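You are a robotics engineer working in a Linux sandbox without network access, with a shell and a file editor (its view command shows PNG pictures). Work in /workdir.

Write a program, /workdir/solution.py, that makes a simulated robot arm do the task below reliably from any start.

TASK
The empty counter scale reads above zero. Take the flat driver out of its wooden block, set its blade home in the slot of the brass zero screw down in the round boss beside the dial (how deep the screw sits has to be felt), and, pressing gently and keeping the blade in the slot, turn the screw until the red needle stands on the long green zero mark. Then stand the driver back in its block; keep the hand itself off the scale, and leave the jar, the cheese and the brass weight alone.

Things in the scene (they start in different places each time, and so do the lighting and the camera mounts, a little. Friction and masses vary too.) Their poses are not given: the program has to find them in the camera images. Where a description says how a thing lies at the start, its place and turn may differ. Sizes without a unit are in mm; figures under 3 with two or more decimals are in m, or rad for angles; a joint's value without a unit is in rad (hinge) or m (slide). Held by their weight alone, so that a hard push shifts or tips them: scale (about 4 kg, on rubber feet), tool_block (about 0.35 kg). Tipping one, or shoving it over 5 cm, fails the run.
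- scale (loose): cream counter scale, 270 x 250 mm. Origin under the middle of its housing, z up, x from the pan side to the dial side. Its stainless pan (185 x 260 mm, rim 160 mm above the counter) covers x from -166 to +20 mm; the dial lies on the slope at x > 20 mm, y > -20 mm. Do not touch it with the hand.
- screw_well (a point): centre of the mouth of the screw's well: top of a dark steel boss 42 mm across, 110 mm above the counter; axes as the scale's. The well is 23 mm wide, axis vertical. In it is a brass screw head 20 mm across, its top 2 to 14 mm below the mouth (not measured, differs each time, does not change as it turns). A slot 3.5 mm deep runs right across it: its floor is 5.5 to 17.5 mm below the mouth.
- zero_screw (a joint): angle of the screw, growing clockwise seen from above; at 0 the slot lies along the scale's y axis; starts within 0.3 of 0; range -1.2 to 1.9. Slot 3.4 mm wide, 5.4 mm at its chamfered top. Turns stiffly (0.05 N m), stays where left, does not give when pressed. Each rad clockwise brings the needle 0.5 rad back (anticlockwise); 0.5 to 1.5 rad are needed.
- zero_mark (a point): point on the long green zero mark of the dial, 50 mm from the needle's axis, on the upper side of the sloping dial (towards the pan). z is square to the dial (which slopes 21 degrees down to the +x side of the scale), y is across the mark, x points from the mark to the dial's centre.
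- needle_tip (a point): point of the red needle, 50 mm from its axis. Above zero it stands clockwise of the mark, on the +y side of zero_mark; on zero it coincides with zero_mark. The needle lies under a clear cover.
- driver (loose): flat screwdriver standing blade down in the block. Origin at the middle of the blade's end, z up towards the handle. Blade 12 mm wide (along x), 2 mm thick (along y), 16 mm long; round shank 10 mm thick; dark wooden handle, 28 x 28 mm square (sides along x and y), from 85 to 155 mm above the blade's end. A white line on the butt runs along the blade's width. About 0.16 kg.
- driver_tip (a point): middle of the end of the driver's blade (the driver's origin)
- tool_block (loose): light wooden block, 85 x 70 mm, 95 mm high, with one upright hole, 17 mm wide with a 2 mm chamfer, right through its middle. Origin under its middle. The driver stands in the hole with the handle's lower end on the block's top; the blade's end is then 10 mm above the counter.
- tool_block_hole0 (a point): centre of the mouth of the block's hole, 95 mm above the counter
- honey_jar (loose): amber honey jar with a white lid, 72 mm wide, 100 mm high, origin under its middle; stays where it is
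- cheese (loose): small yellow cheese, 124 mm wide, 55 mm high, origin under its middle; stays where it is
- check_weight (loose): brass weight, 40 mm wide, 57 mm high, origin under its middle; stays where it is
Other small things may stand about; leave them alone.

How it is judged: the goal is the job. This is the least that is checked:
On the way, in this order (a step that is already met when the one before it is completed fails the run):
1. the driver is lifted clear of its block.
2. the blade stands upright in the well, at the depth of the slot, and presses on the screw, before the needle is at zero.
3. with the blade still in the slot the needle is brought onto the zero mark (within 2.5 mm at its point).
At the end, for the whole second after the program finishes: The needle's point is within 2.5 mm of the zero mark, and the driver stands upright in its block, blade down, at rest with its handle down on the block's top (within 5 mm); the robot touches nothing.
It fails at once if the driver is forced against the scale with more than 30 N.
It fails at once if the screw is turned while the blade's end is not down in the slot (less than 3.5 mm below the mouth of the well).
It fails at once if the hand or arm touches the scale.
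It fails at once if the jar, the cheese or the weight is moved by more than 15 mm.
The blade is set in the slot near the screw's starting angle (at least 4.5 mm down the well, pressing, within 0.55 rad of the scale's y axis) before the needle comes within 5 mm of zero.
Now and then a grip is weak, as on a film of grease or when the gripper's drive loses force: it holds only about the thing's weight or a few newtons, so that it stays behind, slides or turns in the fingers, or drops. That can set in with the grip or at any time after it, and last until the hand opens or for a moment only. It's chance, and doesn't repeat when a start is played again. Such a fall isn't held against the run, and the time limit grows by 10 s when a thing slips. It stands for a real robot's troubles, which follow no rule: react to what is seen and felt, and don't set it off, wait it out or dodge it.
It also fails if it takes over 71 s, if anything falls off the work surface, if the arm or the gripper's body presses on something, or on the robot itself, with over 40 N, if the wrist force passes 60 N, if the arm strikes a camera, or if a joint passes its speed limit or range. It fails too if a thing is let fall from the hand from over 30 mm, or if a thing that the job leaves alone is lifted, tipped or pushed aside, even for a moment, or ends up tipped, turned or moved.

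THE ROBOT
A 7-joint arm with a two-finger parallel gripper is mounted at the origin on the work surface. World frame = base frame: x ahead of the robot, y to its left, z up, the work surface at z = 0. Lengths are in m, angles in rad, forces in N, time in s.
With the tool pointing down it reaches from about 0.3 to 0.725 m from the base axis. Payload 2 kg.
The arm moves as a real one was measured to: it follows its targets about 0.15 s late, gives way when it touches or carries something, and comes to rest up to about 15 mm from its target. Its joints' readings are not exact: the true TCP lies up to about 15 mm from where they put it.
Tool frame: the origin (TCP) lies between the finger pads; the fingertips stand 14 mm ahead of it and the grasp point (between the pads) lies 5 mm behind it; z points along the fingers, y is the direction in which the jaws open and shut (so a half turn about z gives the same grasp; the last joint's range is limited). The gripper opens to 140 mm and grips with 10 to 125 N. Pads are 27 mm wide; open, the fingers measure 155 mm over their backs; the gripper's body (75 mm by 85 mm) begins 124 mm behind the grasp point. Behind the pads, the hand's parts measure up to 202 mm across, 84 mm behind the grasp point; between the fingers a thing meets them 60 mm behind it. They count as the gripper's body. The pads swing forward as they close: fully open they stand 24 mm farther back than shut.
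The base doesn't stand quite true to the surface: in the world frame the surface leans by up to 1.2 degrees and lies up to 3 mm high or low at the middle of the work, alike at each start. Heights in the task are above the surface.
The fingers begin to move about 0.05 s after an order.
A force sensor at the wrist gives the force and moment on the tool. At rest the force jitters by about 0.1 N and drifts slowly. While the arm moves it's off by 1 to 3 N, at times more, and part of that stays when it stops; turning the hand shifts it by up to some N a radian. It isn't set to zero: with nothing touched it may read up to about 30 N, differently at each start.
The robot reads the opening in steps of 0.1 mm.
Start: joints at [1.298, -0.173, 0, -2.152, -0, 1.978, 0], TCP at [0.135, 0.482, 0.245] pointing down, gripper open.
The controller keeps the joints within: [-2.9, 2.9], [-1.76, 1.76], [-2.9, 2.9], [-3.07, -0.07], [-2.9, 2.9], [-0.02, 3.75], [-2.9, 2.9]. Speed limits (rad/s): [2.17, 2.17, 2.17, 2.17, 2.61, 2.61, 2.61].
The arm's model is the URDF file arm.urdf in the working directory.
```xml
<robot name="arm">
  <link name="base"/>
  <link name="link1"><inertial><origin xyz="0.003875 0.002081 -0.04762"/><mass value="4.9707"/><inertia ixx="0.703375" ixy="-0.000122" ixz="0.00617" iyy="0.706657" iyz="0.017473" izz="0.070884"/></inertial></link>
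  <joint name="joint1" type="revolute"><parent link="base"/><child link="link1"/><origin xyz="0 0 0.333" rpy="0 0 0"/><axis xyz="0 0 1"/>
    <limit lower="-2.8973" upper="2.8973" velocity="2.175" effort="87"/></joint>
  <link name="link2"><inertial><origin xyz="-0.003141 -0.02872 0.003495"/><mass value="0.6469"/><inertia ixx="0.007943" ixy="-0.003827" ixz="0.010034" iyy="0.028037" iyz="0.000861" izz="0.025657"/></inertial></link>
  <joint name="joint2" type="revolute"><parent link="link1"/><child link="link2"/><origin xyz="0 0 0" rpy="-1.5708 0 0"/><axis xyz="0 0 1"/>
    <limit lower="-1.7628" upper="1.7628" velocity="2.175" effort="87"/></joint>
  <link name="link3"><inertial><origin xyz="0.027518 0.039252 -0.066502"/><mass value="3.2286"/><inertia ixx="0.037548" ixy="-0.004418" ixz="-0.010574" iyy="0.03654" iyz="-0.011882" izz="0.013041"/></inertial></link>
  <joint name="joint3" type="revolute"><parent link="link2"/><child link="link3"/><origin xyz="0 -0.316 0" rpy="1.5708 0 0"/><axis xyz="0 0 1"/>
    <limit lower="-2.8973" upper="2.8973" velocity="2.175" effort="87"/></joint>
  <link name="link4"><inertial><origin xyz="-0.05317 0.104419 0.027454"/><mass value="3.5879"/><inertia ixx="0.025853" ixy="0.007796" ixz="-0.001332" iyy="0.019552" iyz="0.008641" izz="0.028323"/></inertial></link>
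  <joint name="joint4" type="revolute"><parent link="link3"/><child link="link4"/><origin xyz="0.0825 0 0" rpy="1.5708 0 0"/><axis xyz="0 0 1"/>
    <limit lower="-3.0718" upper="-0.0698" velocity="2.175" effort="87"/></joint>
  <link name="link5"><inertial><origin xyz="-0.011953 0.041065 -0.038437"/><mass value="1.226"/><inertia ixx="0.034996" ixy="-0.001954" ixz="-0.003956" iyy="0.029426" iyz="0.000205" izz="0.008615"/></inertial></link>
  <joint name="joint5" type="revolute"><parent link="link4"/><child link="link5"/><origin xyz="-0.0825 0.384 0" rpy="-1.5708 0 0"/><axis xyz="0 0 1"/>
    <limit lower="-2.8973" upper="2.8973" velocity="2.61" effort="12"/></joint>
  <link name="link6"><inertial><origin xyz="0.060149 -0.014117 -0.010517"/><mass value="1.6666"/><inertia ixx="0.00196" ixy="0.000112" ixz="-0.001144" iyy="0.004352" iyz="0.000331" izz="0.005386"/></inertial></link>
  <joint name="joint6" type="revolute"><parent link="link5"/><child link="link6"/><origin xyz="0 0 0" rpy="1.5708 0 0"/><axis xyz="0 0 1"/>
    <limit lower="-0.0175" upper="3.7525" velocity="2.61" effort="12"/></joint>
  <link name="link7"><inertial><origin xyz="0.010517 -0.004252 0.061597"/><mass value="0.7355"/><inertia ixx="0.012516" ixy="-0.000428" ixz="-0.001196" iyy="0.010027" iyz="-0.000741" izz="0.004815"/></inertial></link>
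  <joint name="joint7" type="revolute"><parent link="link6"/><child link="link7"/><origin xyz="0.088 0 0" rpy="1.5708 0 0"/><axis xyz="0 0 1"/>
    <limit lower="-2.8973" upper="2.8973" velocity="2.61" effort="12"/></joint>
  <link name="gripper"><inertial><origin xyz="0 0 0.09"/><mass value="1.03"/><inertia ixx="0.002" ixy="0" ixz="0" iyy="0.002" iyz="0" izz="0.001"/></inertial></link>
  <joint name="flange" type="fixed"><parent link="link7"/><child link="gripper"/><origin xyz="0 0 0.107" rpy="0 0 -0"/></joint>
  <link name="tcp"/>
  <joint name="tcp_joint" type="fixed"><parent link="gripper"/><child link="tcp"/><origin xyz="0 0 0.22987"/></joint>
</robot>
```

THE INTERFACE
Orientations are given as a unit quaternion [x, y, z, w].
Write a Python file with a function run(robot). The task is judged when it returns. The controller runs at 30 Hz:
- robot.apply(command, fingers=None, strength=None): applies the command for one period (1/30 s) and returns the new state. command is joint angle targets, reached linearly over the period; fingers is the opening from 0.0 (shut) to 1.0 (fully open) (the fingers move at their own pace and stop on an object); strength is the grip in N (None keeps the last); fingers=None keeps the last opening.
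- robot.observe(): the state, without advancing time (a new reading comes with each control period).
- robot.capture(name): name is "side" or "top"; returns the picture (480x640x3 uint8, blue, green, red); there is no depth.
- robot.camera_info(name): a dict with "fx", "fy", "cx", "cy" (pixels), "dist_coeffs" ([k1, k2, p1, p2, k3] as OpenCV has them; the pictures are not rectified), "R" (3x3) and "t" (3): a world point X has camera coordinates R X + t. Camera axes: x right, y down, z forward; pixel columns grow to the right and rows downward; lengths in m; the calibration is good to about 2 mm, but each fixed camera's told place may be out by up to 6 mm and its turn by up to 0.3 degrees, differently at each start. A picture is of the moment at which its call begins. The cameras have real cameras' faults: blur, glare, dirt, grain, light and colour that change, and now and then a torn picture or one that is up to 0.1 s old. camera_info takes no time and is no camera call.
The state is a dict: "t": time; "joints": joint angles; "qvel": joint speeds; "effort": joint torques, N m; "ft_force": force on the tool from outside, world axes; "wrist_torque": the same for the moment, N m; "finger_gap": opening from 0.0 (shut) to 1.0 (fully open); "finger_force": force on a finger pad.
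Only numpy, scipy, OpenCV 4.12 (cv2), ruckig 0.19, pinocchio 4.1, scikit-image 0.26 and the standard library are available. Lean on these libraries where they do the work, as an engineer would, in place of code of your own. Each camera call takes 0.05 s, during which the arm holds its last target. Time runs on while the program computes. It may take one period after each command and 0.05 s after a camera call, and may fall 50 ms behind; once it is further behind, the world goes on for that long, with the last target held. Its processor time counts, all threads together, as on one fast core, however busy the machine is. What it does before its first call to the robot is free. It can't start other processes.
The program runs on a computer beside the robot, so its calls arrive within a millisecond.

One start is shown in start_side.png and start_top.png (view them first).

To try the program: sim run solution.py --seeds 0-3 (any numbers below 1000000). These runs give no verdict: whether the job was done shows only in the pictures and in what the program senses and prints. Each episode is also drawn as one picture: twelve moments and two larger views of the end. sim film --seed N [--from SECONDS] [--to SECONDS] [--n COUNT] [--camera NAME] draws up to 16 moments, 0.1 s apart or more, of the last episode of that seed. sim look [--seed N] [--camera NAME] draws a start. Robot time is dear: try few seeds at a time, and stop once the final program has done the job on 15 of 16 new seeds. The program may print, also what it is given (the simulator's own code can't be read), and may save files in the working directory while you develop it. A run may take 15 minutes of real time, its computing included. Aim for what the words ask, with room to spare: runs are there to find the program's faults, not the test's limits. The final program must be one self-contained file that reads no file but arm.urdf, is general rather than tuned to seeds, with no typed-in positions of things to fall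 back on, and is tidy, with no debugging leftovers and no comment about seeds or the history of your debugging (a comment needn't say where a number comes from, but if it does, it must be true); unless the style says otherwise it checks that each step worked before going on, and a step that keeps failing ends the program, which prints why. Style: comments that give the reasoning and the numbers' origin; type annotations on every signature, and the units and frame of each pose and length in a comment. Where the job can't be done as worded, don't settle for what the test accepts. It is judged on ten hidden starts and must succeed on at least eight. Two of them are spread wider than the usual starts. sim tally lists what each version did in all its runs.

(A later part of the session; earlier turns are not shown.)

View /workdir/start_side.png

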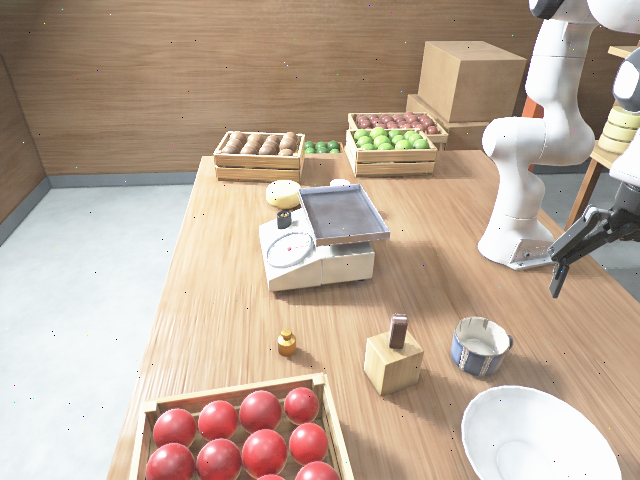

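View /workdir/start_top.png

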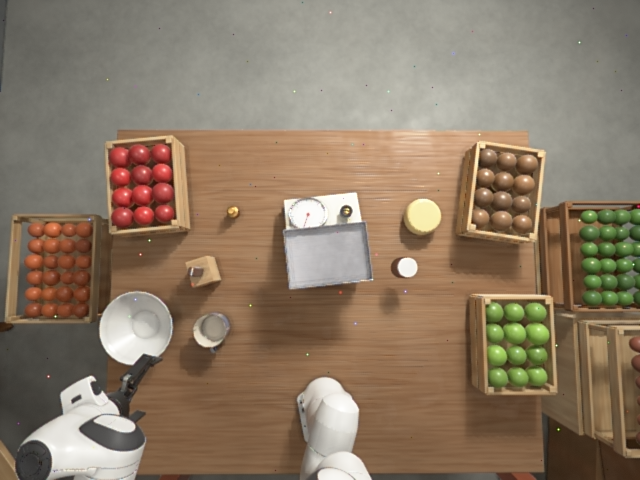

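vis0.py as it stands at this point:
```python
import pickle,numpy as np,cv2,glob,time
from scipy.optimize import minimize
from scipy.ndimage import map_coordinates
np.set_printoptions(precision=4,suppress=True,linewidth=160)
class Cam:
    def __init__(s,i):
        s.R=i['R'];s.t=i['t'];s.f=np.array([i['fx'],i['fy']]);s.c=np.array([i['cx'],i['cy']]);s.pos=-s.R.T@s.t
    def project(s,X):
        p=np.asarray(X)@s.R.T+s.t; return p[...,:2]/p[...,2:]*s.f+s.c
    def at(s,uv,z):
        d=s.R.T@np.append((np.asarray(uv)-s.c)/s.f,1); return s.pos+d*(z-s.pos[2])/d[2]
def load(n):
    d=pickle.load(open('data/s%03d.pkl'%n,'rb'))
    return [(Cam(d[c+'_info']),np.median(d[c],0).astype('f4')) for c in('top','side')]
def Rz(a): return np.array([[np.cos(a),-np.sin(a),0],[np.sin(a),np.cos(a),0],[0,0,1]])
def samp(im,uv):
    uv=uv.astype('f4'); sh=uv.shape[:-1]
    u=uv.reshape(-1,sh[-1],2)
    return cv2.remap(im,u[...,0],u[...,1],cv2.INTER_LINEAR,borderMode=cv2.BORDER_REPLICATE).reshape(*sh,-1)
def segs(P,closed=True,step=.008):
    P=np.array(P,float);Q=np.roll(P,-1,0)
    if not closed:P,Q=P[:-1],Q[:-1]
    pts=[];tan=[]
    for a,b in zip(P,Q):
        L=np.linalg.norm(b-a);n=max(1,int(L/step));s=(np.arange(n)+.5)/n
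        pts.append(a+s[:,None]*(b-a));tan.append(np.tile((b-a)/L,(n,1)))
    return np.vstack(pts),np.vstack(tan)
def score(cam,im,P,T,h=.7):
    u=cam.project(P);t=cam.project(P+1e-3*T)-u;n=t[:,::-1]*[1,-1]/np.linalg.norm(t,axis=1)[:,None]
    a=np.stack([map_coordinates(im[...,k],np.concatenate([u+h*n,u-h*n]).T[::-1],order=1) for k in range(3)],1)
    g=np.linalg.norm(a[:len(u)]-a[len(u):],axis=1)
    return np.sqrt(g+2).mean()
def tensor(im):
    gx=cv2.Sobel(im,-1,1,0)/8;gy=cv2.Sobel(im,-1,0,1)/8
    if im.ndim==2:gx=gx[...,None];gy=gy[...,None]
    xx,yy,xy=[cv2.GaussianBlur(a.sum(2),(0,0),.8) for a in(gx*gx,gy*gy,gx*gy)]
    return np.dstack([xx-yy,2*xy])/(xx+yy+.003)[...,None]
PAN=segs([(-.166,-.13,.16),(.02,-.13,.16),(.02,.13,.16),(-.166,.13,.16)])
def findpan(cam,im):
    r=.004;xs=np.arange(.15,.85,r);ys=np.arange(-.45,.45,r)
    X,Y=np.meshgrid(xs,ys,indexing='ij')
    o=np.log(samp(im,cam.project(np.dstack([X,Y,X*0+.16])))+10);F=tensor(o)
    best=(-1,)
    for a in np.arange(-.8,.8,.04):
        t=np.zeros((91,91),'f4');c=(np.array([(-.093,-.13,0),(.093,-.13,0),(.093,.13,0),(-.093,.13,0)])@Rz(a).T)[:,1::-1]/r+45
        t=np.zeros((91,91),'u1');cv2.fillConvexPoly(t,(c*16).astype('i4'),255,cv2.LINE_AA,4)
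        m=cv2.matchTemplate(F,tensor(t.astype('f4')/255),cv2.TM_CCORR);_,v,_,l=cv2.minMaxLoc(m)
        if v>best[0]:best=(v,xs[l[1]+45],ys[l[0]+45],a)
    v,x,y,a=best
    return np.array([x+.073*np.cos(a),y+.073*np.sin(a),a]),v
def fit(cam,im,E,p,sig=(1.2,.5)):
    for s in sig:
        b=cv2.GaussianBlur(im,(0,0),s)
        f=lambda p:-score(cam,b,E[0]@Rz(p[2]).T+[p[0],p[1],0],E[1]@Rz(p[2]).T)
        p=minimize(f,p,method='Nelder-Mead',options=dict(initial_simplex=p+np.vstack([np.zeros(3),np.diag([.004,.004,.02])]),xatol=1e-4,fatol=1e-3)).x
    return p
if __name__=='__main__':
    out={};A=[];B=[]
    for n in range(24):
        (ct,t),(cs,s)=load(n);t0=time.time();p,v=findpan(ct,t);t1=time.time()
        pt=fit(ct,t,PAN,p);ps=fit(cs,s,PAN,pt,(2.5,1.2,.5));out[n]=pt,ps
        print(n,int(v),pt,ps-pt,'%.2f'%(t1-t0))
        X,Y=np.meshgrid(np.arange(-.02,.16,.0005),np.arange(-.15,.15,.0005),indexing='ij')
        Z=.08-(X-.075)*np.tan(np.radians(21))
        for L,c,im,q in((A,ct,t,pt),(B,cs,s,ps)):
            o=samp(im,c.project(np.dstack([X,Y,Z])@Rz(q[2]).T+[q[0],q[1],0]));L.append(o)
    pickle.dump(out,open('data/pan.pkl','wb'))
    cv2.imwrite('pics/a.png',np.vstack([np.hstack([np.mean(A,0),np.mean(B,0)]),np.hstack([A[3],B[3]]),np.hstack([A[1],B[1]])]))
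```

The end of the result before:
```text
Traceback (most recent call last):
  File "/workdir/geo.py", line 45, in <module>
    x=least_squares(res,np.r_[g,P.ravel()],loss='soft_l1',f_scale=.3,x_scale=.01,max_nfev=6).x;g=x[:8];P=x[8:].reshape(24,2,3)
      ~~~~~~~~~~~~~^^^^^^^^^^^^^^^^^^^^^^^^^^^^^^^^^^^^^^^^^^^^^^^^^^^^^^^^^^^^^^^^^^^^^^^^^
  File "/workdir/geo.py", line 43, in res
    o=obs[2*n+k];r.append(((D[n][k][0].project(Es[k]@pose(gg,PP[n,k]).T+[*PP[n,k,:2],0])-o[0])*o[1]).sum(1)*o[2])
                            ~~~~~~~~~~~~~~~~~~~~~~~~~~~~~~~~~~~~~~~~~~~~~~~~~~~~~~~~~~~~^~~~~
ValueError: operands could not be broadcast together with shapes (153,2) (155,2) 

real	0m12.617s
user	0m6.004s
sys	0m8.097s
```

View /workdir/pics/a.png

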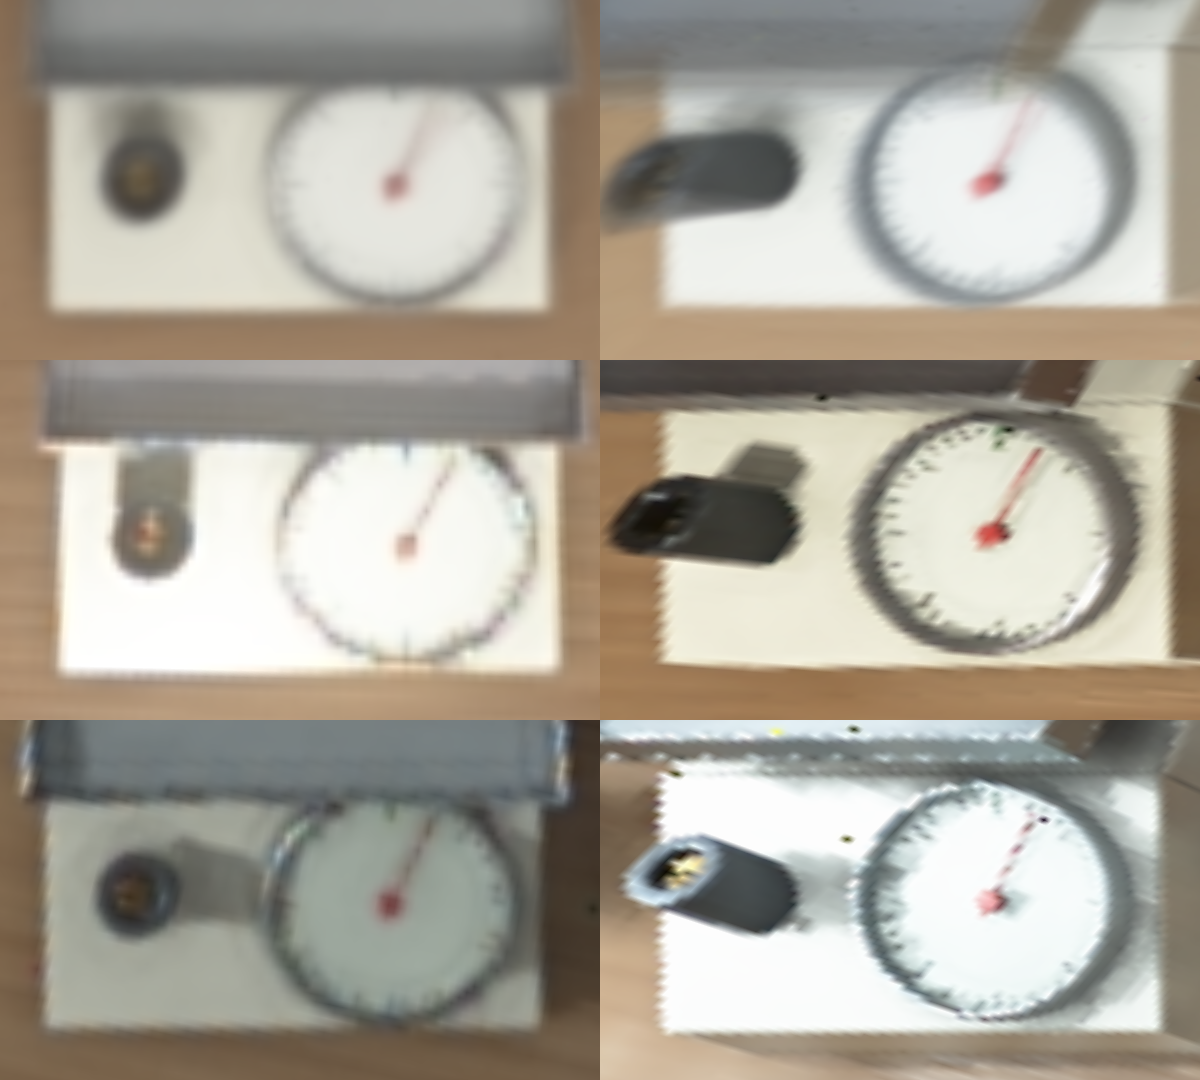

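```bash
cd /workdir; sed -i 's/False,.006)/False,.0067)/; s/step=.015/step=.0148/' geo.py; export OMP_NUM_THREADS=1 OPENBLAS_NUM_THREADS=1; sed -i 's/^def segs(P,closed=True,step=.008):/def segs(P,closed=True,step=.008,N=None):/; s/n=max(1,int(L\/step))/n=N or max(1,int(L\/step))/' vis0.py; sed -i 's/False,.0067)/False,N=22)/; s/step=.0148/N=14/; s/False,.003)/False,N=9)/g' geo.py; time python3 geo.py
```

View /workdir/pics/a.png

```text
[ 0.0528  0.0655 -0.0779 -0.0069  0.0008  0.3672  0.0912  0.1279] [-0.3936  0.0432 21.0375] 0.32803072483072054
[ 0.0496  0.0652 -0.0771 -0.0149 -0.0025  0.379   0.0911  0.1268] [-0.8549 -0.1415 21.7146] 0.3062721170140328
[ 0.0497  0.0651 -0.0771 -0.0154 -0.0022  0.3781  0.0911  0.1266] [-0.8826 -0.1263 21.6633] 0.30270184897247765
[ 0.0499  0.0652 -0.077  -0.0129 -0.0038  0.3729  0.0912  0.1274] [-0.7413 -0.2198 21.3679] 0.24160023597498317
[ 0.0501  0.0652 -0.077  -0.0119 -0.0039  0.3713  0.0913  0.1276] [-0.6791 -0.2224 21.2732] 0.23857587930379642
[ 0.05    0.0652 -0.0769 -0.0115 -0.0042  0.3708  0.0913  0.1278] [-0.6569 -0.2397 21.2443] 0.22944295156167116
[ 0.05    0.0652 -0.077  -0.0114 -0.0041  0.3705  0.0912  0.1279] [-0.6514 -0.2362 21.2283] 0.22496022980012398
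[ 0.05    0.0652 -0.077  -0.0111 -0.004   0.3702  0.0912  0.1279] [-0.6369 -0.2296 21.2101] 0.22411977385437087
[[ 0.5701  0.0754 -0.2422  0.0012  0.0137  0.0056]
 [ 0.4522  0.0538  0.221   0.0052 -0.0011 -0.002 ]
 [ 0.5573  0.0093 -0.2166  0.0028  0.0097  0.0126]
 [ 0.4915  0.0341  0.0352  0.0038  0.0088  0.0065]
 [ 0.5857  0.0464 -0.2112  0.0053  0.0096  0.0023]
 [ 0.4992  0.0762 -0.1159  0.0036  0.0062  0.0111]
 [ 0.5124  0.0817 -0.0525  0.0009  0.01   -0.0038]
 [ 0.451   0.112  -0.1286  0.0064  0.0103 -0.0012]
 [ 0.5207  0.0293  0.1531 -0.0009 -0.0017  0.0023]
 [ 0.5254 -0.0406  0.1286  0.0014  0.0198  0.005 ]
 [ 0.5283 -0.0481 -0.1734  0.0081  0.011   0.0016]
 [ 0.4505  0.0436 -0.226   0.0163  0.0027  0.0005]
 [ 0.4346  0.1523 -0.1665  0.0044 -0.0017  0.0078]
 [ 0.6488 -0.0051 -0.1271 -0.0062 -0.0018  0.0083]
 [ 0.5473  0.0571  0.1784  0.0085  0.0013 -0.0003]
 [ 0.5187 -0.0416 -0.2292  0.0004  0.0065 -0.0012]
 [ 0.6512  0.0893 -0.0879  0.0092  0.0047  0.0158]
 [ 0.5818 -0.0756 -0.0613  0.0061 -0.0042 -0.0005]
 [ 0.59    0.1062 -0.2175  0.0002  0.0137  0.0079]
 [ 0.5471 -0.0446 -0.2136  0.0052 -0.0011 -0.0034]
 [ 0.6181 -0.0808  0.0008  0.0059  0.0081  0.0142]
 [ 0.5084  0.0498 -0.1941 -0.0074  0.0074 -0.0119]
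 [ 0.6067 -0.0445  0.0834  0.0028  0.0051  0.0016]
 [ 0.4954  0.0108 -0.1922  0.0031  0.0091  0.0072]]
[0.0036 0.0061 0.0036] [0.0047 0.0059 0.0063]

real	0m36.454s
user	0m30.228s
sys	0m5.856s
```

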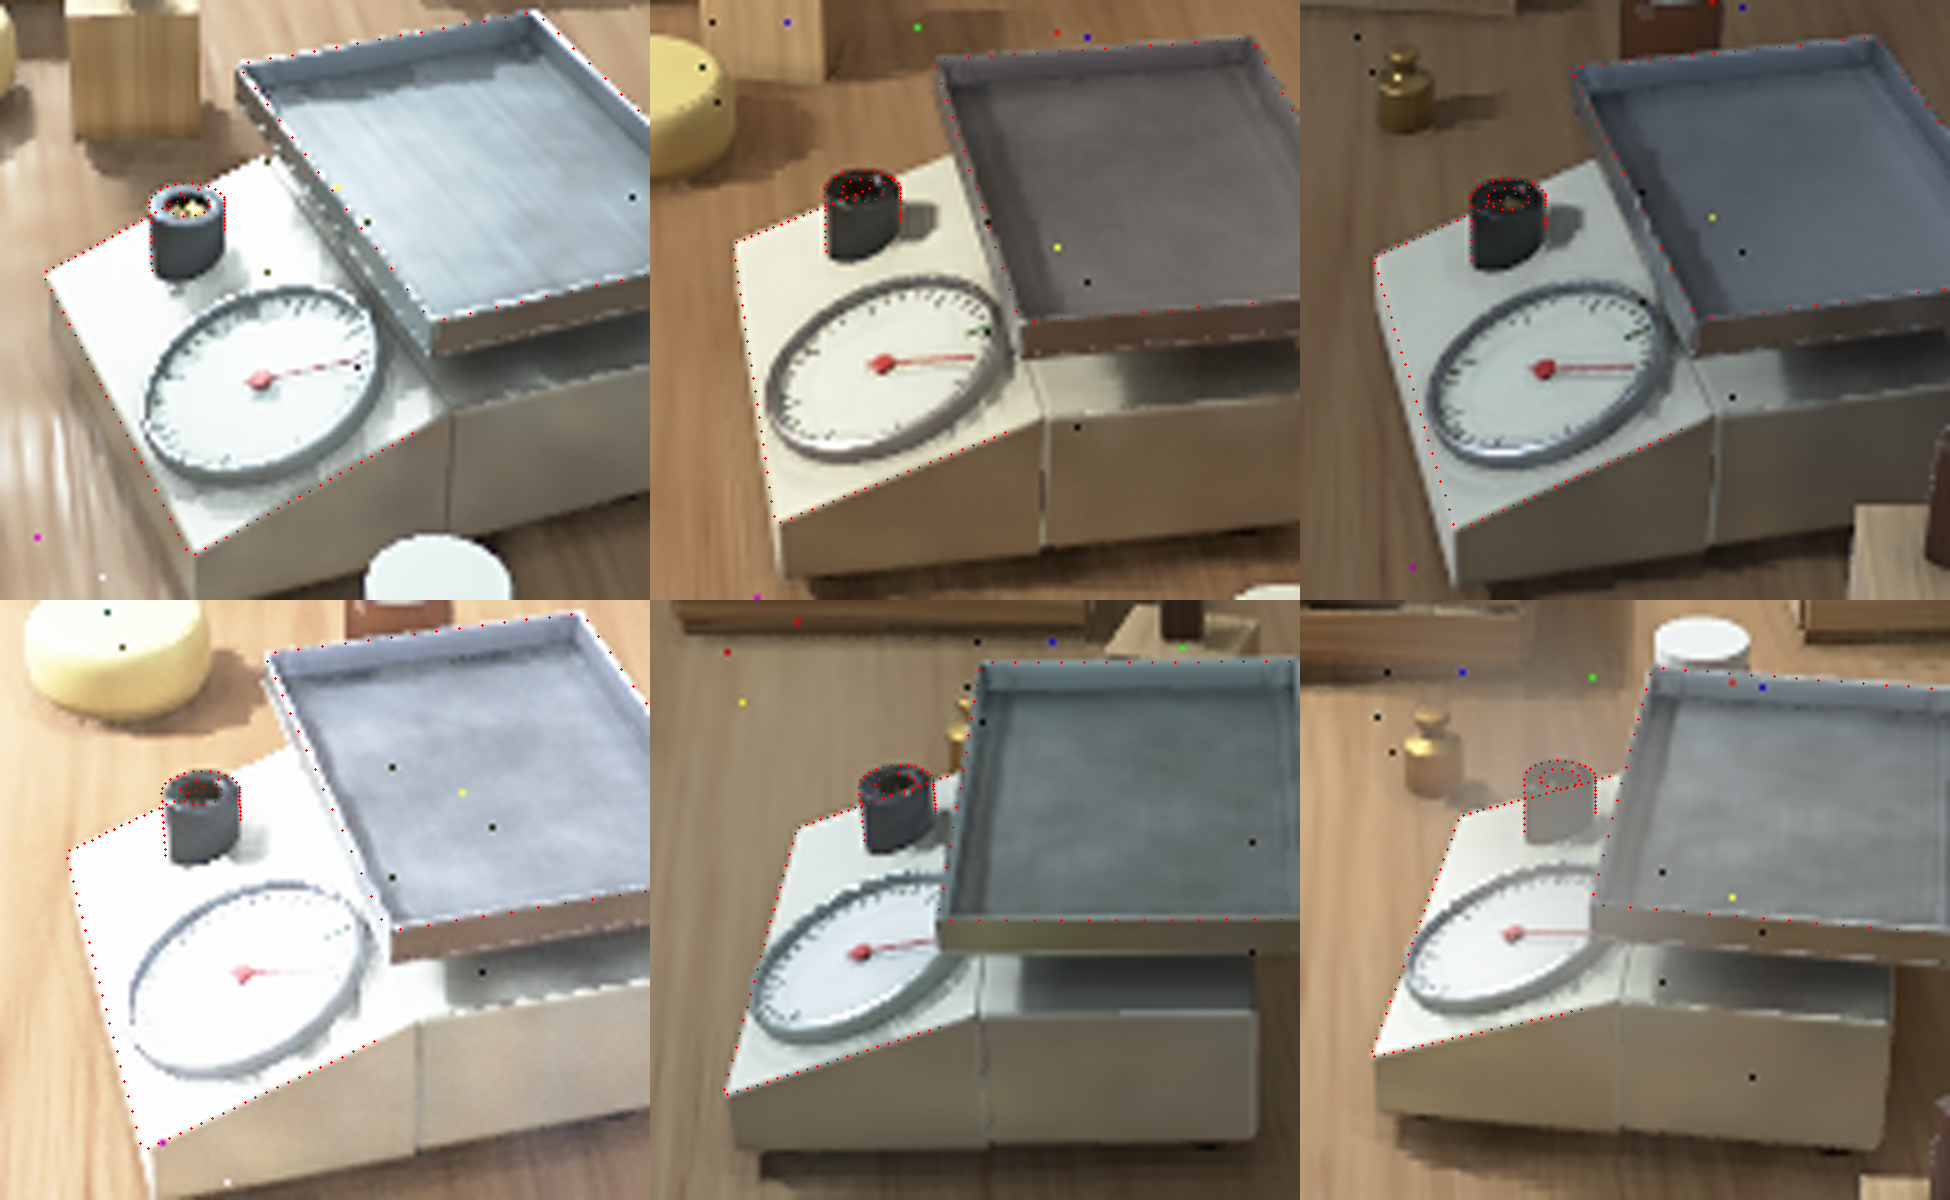

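```bash
cd /workdir; export OMP_NUM_THREADS=1 OPENBLAS_NUM_THREADS=1; cat > hd.py <<'E'
from vis0 import *
g,P=pickle.load(open('data/geo.pkl','rb'))
def kern(a,cx,cy,L,W,r,n=9):
    u,v=np.meshgrid(np.arange(-n,n+1)*r,np.arange(-n,n+1)*r,indexing='ij')
    x=u*np.cos(a)+v*np.sin(a)-cx;y=-u*np.sin(a)+v*np.cos(a)-cy
    k=np.clip((L/2-abs(x))/r+.5,0,1)*np.clip((W/2-abs(y))/r+.5,0,1);return (k/k.sum()).astype('f4')
def find(cam,im,sp):
    r=.0025;xs=np.arange(.2,.78,r);ys=np.arange(-.6,.6,r);X,Y=np.meshgrid(xs,ys,indexing='ij')
    o=np.log(samp(im,cam.project(np.dstack([X,Y,X*0+.165])))+5);B=o[...,0].copy();Rr=o[...,2].copy()
    bg=cv2.blur(Rr,(25,25))
    S=[];A=np.arange(-np.pi/2,np.pi/2,np.pi/12)
    for a in A:
        f=lambda im,c,L,W:cv2.filter2D(im,-1,kern(a,0,c,L,W,r,7))
        ridge=f(B,0,.02,.003)-np.maximum(f(B,.009,.02,.004),f(B,-.009,.02,.004))
        dark=bg-np.maximum(f(Rr,.009,.02,.004),f(Rr,-.009,.02,.004))
        S.append(np.sqrt(np.maximum(ridge,0)*np.maximum(dark+.05,0)))
    S=np.array(S);M=S.max(0);out=[]
    for k in range(3):
        i,j=np.unravel_index(M.argmax(),M.shape);out.append((xs[i],ys[j],A[S[:,i,j].argmax()],M[i,j]));M[max(i-10,0):i+10,max(j-10,0):j+10]=0
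    return np.array(out)
if __name__=='__main__':
  T=[];H={}
  for n in range(24):
    (ct,t),(cs,s)=load(n);t0=time.time();c=find(ct,t,P[n,0]);print(n,c.ravel(),'%.2f'%(time.time()-t0));H[n]=c[0]
    for cam,im,dz in((ct,t,0),(cs,s,0)):
        u=cam.project([*c[0,:2],.13]).astype(int)
        T.append(cv2.resize(im[u[1]-24:u[1]+24,u[0]-24:u[0]+24],None,fx=5,fy=5,interpolation=cv2.INTER_CUBIC).clip(0,255).astype('u1'))
  cv2.imwrite('pics/a.png',np.vstack([np.hstack(T[i:i+8]) for i in range(0,48,8)]))
  pickle.dump(H,open('data/H.pkl','wb'))
E
python3 hd.py
```

View /workdir/pics/a.png

```text
0 [ 0.2    -0.585  -1.5708  0.8113  0.5275 -0.285   0.2618  0.6899  0.2     0.3425 -0.      0.4806] 0.92
1 [ 0.5775 -0.4575 -0.7854  0.5413  0.335  -0.495   1.0472  0.4073  0.535  -0.58    1.309   0.3729] 0.84
2 [ 0.535  -0.265  -0.5236  0.8189  0.78    0.485  -1.5708  0.502   0.335  -0.5025  0.5236  0.4938] 0.88
3 [ 0.59   -0.4     0.2618  0.592   0.595   0.47    0.5236  0.4531  0.78   -0.5075 -1.5708  0.4516] 0.82
4 [ 0.6275  0.5975 -0.      0.6191  0.5125 -0.3575 -0.2618  0.6037  0.2    -0.58   -1.5708  0.5475] 0.83
5 [ 0.435   0.29   -0.2618  0.7028  0.695  -0.525   0.5236  0.495   0.2    -0.5825 -1.5708  0.4218] 0.79
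6 [ 0.495   0.3225  0.2618  0.5561  0.6975 -0.6    -0.      0.4809  0.7575  0.4675  0.2618  0.4405] 0.82
7 [ 0.5     0.0275 -0.      0.5917  0.5375 -0.3825 -0.2618  0.5895  0.625   0.5975 -0.      0.56  ] 0.94
8 [ 0.2    -0.57   -1.5708  0.7264  0.4125  0.26   -0.5236  0.6839  0.2    -0.6    -1.5708  0.618 ] 0.92
9 [ 0.2    -0.6    -1.5708  0.5279  0.5575  0.2525  0.5236  0.4598  0.695  -0.53    0.5236  0.3828] 0.88
10 [ 0.4025 -0.3725  0.2618  0.6153  0.2    -0.5775 -1.5708  0.5258  0.78    0.49   -1.5708  0.4497] 0.89
11 [ 0.2    -0.4975 -1.5708  0.3745  0.3375  0.42   -0.5236  0.3529  0.3275 -0.5025  0.5236  0.3137] 0.80
12 [ 0.4275 -0.375  -0.7854  0.6271  0.7375 -0.6    -0.      0.6238  0.58   -0.46   -0.7854  0.5111] 0.85
13 [ 0.2    -0.6    -1.5708  0.4173  0.52   -0.2725 -0.      0.4009  0.34   -0.4975  0.5236  0.3585] 0.81
14 [ 0.2    -0.6    -1.5708  0.5513  0.59    0.3775  0.2618  0.4782  0.2     0.345  -0.      0.4403] 1.06
15 [ 0.635   0.5975 -0.      0.623   0.415   0.2625 -0.      0.5895  0.78    0.4875 -1.5708  0.5282] 1.08
16 [ 0.2    -0.5275 -1.5708  0.545   0.5525  0.5975 -1.5708  0.5022  0.62   -0.525   0.5236  0.5006] 0.92
17 [ 0.2    -0.495  -1.5708  0.7079  0.38    0.3475  0.5236  0.6008  0.2    -0.5225 -1.5708  0.5509] 0.95
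18 [ 0.6325  0.5975 -0.      0.6444  0.2    -0.6    -1.5708  0.6019  0.6975 -0.5225  0.7854  0.4617] 0.84
19 [ 0.5325  0.3275  0.2618  0.6282  0.5825  0.5975 -0.      0.5496  0.78   -0.49   -1.5708  0.5111] 1.04
20 [ 0.4875  0.335   0.5236  0.6911  0.78   -0.5    -1.5708  0.4842  0.59    0.4725  1.309   0.4124] 0.95
21 [ 0.5     0.3075 -0.5236  0.6207  0.78   -0.4975 -1.5708  0.5008  0.6025  0.485   0.7854  0.4038] 0.93
22 [ 0.37    0.3775  0.5236  0.6541  0.2    -0.5725 -1.5708  0.6036  0.2    -0.5    -1.5708  0.578 ] 0.97
23 [ 0.57   -0.3125  0.2618  0.5967  0.5975  0.4725  0.7854  0.5662  0.2     0.3375 -0.      0.4492] 1.03
```

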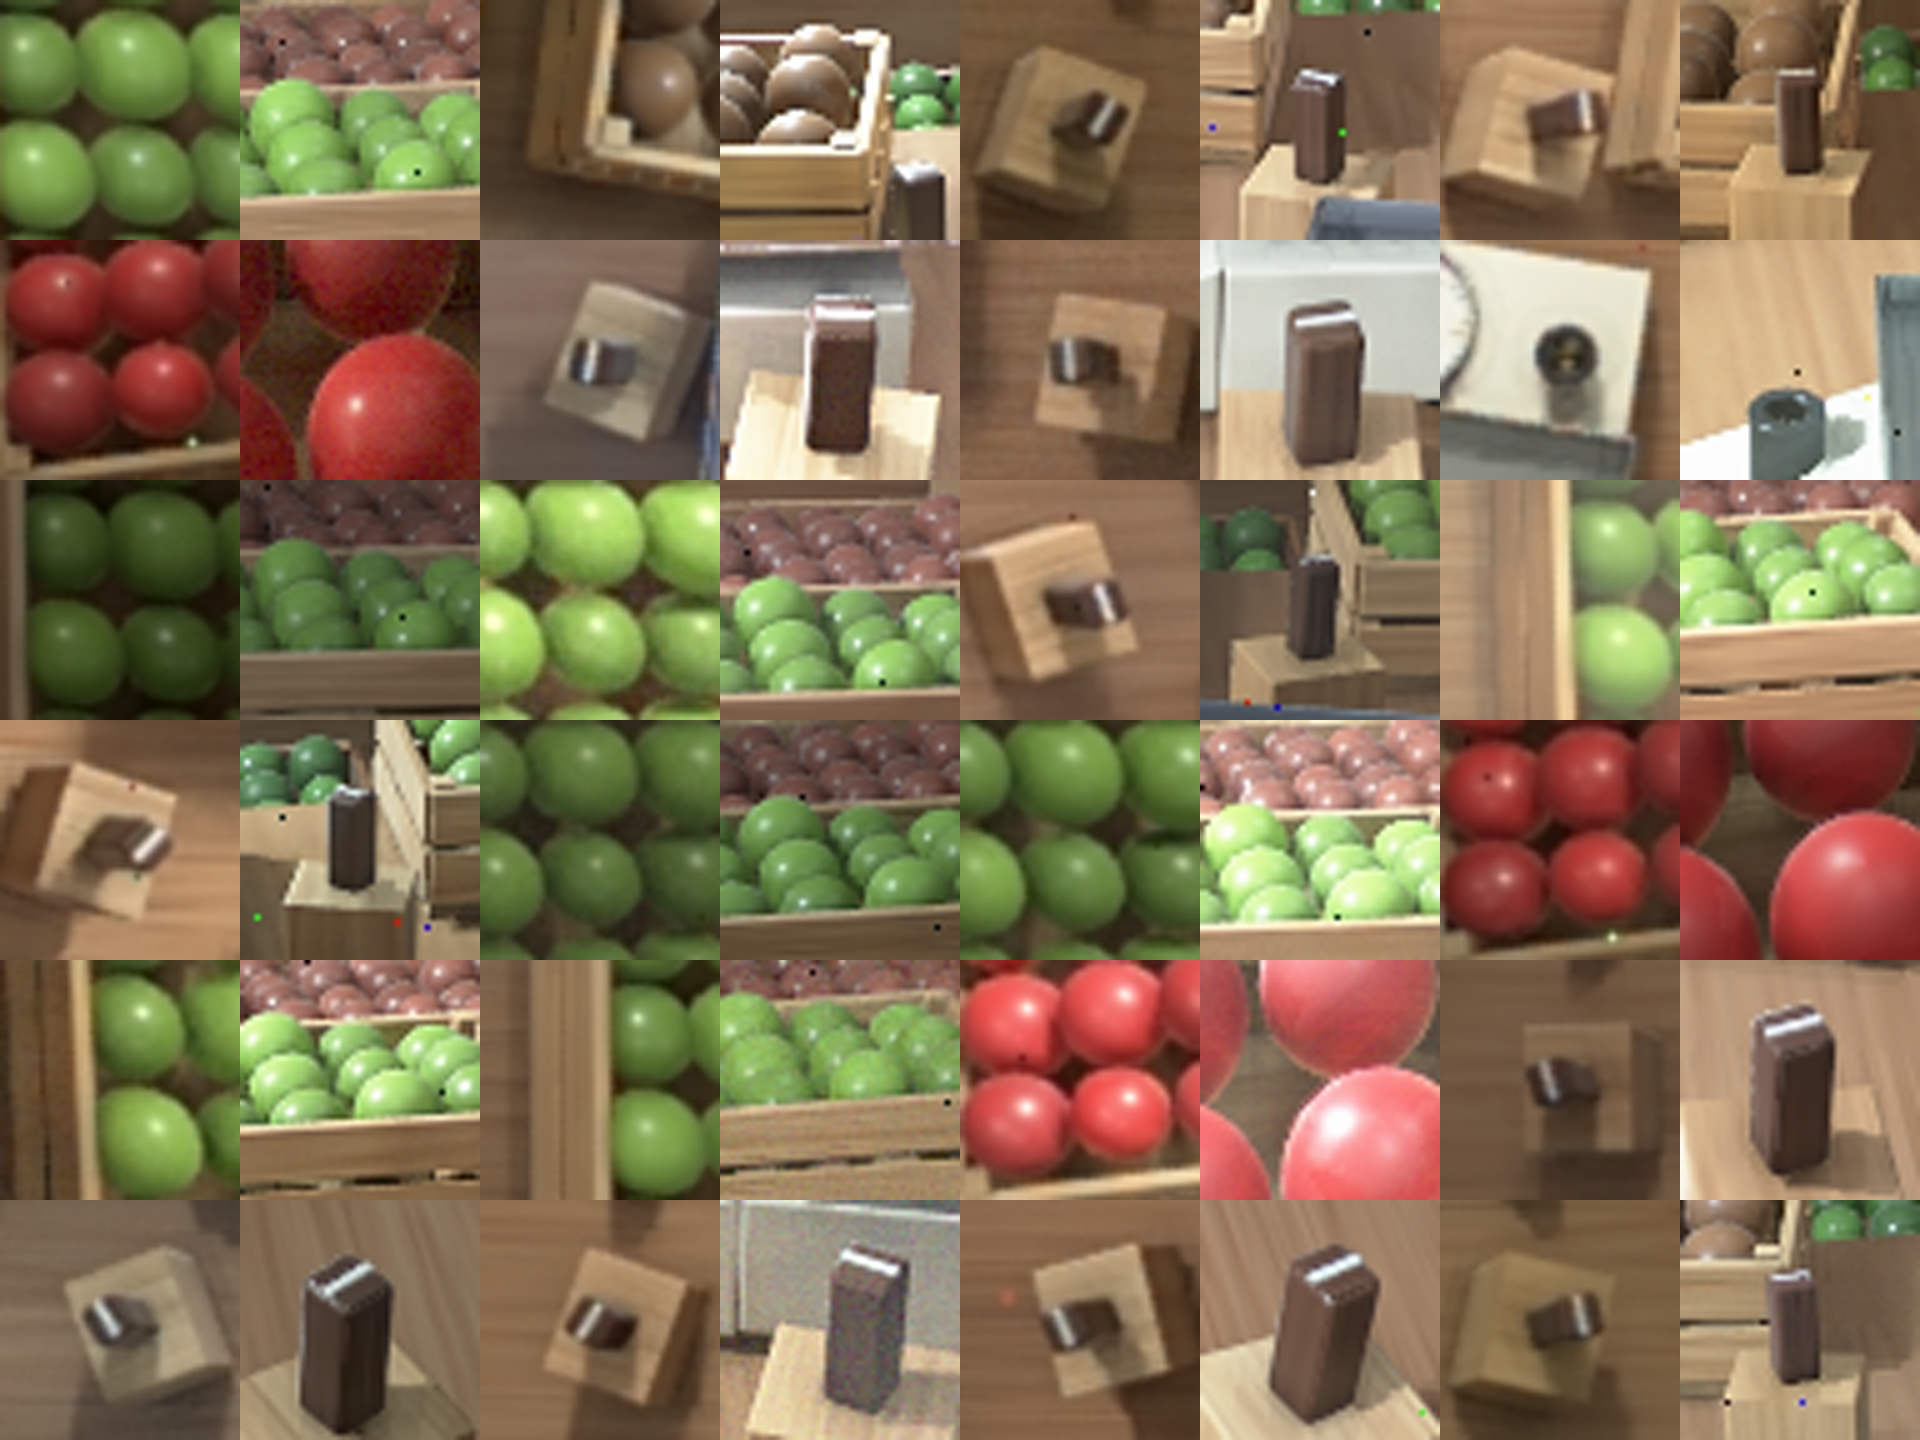

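```bash
cd /workdir; cat > rec.py <<'E'
import pickle, numpy as np
class Rec:
    def __init__(s,r):
        s.r=r;s.log=[];s.pics=[];s.marks=[];s.info={c:r.camera_info(c) for c in('top','side')};s.t=0
        s.id='%06d'%(abs(s.info['top']['t'][0])*1e9%1e6)
    def apply(s,q,fingers=None,strength=None):
        st=s.r.apply(q,fingers,strength);s.log.append(dict(st,cmd=np.array(q),fingers=fingers));s.t=st['t'];return st
    def observe(s): return s.r.observe()
    def capture(s,n):
        im=s.r.capture(n);s.pics.append((s.t,n,im,len(s.log)));return im
    def camera_info(s,n): return s.r.camera_info(n)
    def save(s):
        pickle.dump(dict(log=s.log,pics=s.pics,info=s.info,marks=s.marks),open('data/r%s.pkl'%s.id,'wb'));print('ID',s.id)
E
cat > go.sh <<'E'
#!/bin/bash
sim run $1 --seeds $2 > out.txt 2>&1
awk '/^seed/{s=$2+0} /^ *ID/{printf "mv data/r%s.pkl data/run%d.pkl\n",$2,s}' out.txt | sh
cat out.txt
E
chmod +x go.sh
cat > e1.py <<'E'
import numpy as np, pinocchio as pin, ruckig, pickle
exec(open('rec.py').read())
M=pin.buildModelFromUrdf('arm.urdf');Dt=M.createData();F=M.getFrameId('tcp')
def fk(q): pin.framesForwardKinematics(M,Dt,q);return Dt.oMf[F].copy()
def ik(p,q):
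    c,s=np.cos(p[3]),np.sin(p[3]);R=np.array([[c,s,0],[s,-c,0],[0,0,-1]]);q=q.copy();I=[0,1,3,4,5,6]
    for i in range(3):
        T=fk(q);e=np.r_[p[:3]-T.translation,pin.log3(R@T.rotation.T)]
        q[I]+=np.linalg.solve(pin.computeFrameJacobian(M,Dt,q,F,pin.LOCAL_WORLD_ALIGNED)[:,I],e)
    return q
def run(robot):
    r=Rec(robot);q=r.observe()['joints'].copy();q[2]=0;T=fk(q);p=np.r_[T.translation,1.298]
    def move(g,v=.4,a=1.2,f=None):
        nonlocal q,p
        i=ruckig.InputParameter(4);i.current_position=list(p);i.target_position=list(g);i.max_velocity=[v]*3+[1.5];i.max_acceleration=[a]*3+[4];i.max_jerk=[8]*3+[30];i.synchronization=ruckig.Synchronization.Phase
        tr=ruckig.Trajectory(4);ruckig.Ruckig(4).calculate(i,tr)
        for t in np.arange(1/30,tr.duration+1/30,1/30):
            p=np.array(tr.at_time(min(t,tr.duration))[0]);q=ik(p,q);r.apply(q,f)
    def hold(t,f=None):
        for i in range(int(t*30)):r.apply(q,f)
    def snap(): r.capture('side');r.capture('top')
    snap()
    h=np.array([.5325,.3275,0,.26])
    move([.2,.45,.32,1.0]);move(h+[0,0,.30,0],f=0.);hold(1);move(h+[0,0,.21,0]);hold(1.5);snap()
    for k in range(3):
        for i in range(30): p[k]+=.0003;q=ik(p,q);r.apply(q)
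        hold(.5)
        for i in range(30): p[k]-=.0003;q=ik(p,q);r.apply(q)
        hold(.5)
    hold(1,.6);snap()
    move(h+[0,0,.14,0],.1);hold(1);snap()
    for f in np.arange(.6,.15,-.005): r.apply(q,f,20)
    hold(.5);snap();r.apply(q,0,60);hold(.5)
    move(h+[0,0,.27,0],.1);hold(.5);snap()
    move(h+[0,0,.33,0])
    move([.6253,-.1335,.33,1.36]);move([.6253,-.1335,.26,1.36]);hold(1);snap()
    move([.6253,-.1335,.26,0]);hold(1);snap()
    r.save()
E
./go.sh e1.py 19; cat > pl.py <<'E'
import pickle,numpy as np,cv2,sys
import pinocchio as pin
M=pin.buildModelFromUrdf('arm.urdf');Dt=M.createData();F=M.getFrameId('tcp')
def fk(q):
    pin.framesForwardKinematics(M,Dt,q);T=Dt.oMf[F];R=T.rotation;return np.r_[T.translation,np.arctan2(R[1,0],R[0,0]),R[0,2],R[1,2]]
def get(n):
    d=pickle.load(open('data/run%s.pkl'%n,'rb'));L=d['log'];A={k:np.array([l[k] for l in L]) for k in L[0] if k!='fingers'}
    A['p']=np.array([fk(q) for q in A['joints']]);A['pc']=np.array([fk(q) for q in A['cmd']]);return d,A
def plot(t,rows,fn='pics/p.png',H=230,W=1800):
    out=[];C=[(0,0,220),(0,150,0),(220,0,0),(0,150,200),(200,0,200),(150,150,0),(0,0,0)]
    for name,Y,*lim in rows:
        Y=np.asarray(Y,float).reshape(len(t),-1);im=np.full((H,W,3),255,'u1');lo,hi=lim[0] if lim else(Y.min(),Y.max()+1e-9)
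        X=(60+(t-t[0])/(t[-1]-t[0])*(W-70))
        for s in np.arange(np.ceil(t[0]),t[-1]):
            x=int(60+(s-t[0])/(t[-1]-t[0])*(W-70));cv2.line(im,(x,0),(x,H),(225,)*3);cv2.putText(im,'%d'%s,(x,H-3),0,.35,(0,0,0))
        for v in np.linspace(lo,hi,5):
            y=int(H-12-(v-lo)/(hi-lo)*(H-24));cv2.line(im,(60,y),(W,y),(225,)*3);cv2.putText(im,'%.3g'%v,(0,y+4),0,.4,(0,0,0))
        for k in range(Y.shape[1]): cv2.polylines(im,[np.c_[X,H-12-(Y[:,k]-lo)/(hi-lo)*(H-24)].astype('i4')],False,C[k],1,cv2.LINE_AA)
        cv2.putText(im,name,(70,14),0,.5,(0,0,0));out.append(im)
    cv2.imwrite(fn,np.vstack(out))
if __name__=='__main__':
    d,A=get(sys.argv[1]);m=np.ones(len(A['t']),bool)
    if len(sys.argv)>2:m=(A['t']>float(sys.argv[2]))&(A['t']<float(sys.argv[3]))
    A={k:v[m] for k,v in A.items()};p0=np.median(A['p'][:,:3],0)
    plot(A['t'],[('pos-median mm',(A['p'][:,:3]-p0)*1e3),('meas-cmd mm',(A['p']-A['pc'])[:,:3]*1e3,(-16,16)),('yaw',np.c_[A['p'][:,3],A['pc'][:,3]]),('tilt',A['p'][:,4:]),('F',A['ft_force']-A['ft_force'][0]),('M',A['wrist_torque']-A['wrist_torque'][0]),('gap',A['finger_gap']*140),('ff',A['finger_force'])])
E
python3 pl.py 19
```

View /workdir/pics/p.png

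```text
seed 19: ran (31.77 s)
  peaks (forces smoothed over 0.04 s; joint_speed as a share of its limit): {'wrist_N': 4.2, 'joint_speed': 0.63}
  printed:
    ID 631416
seed 19 drawn, picture: /workdir/pics/film_25_19.png
1 run
```

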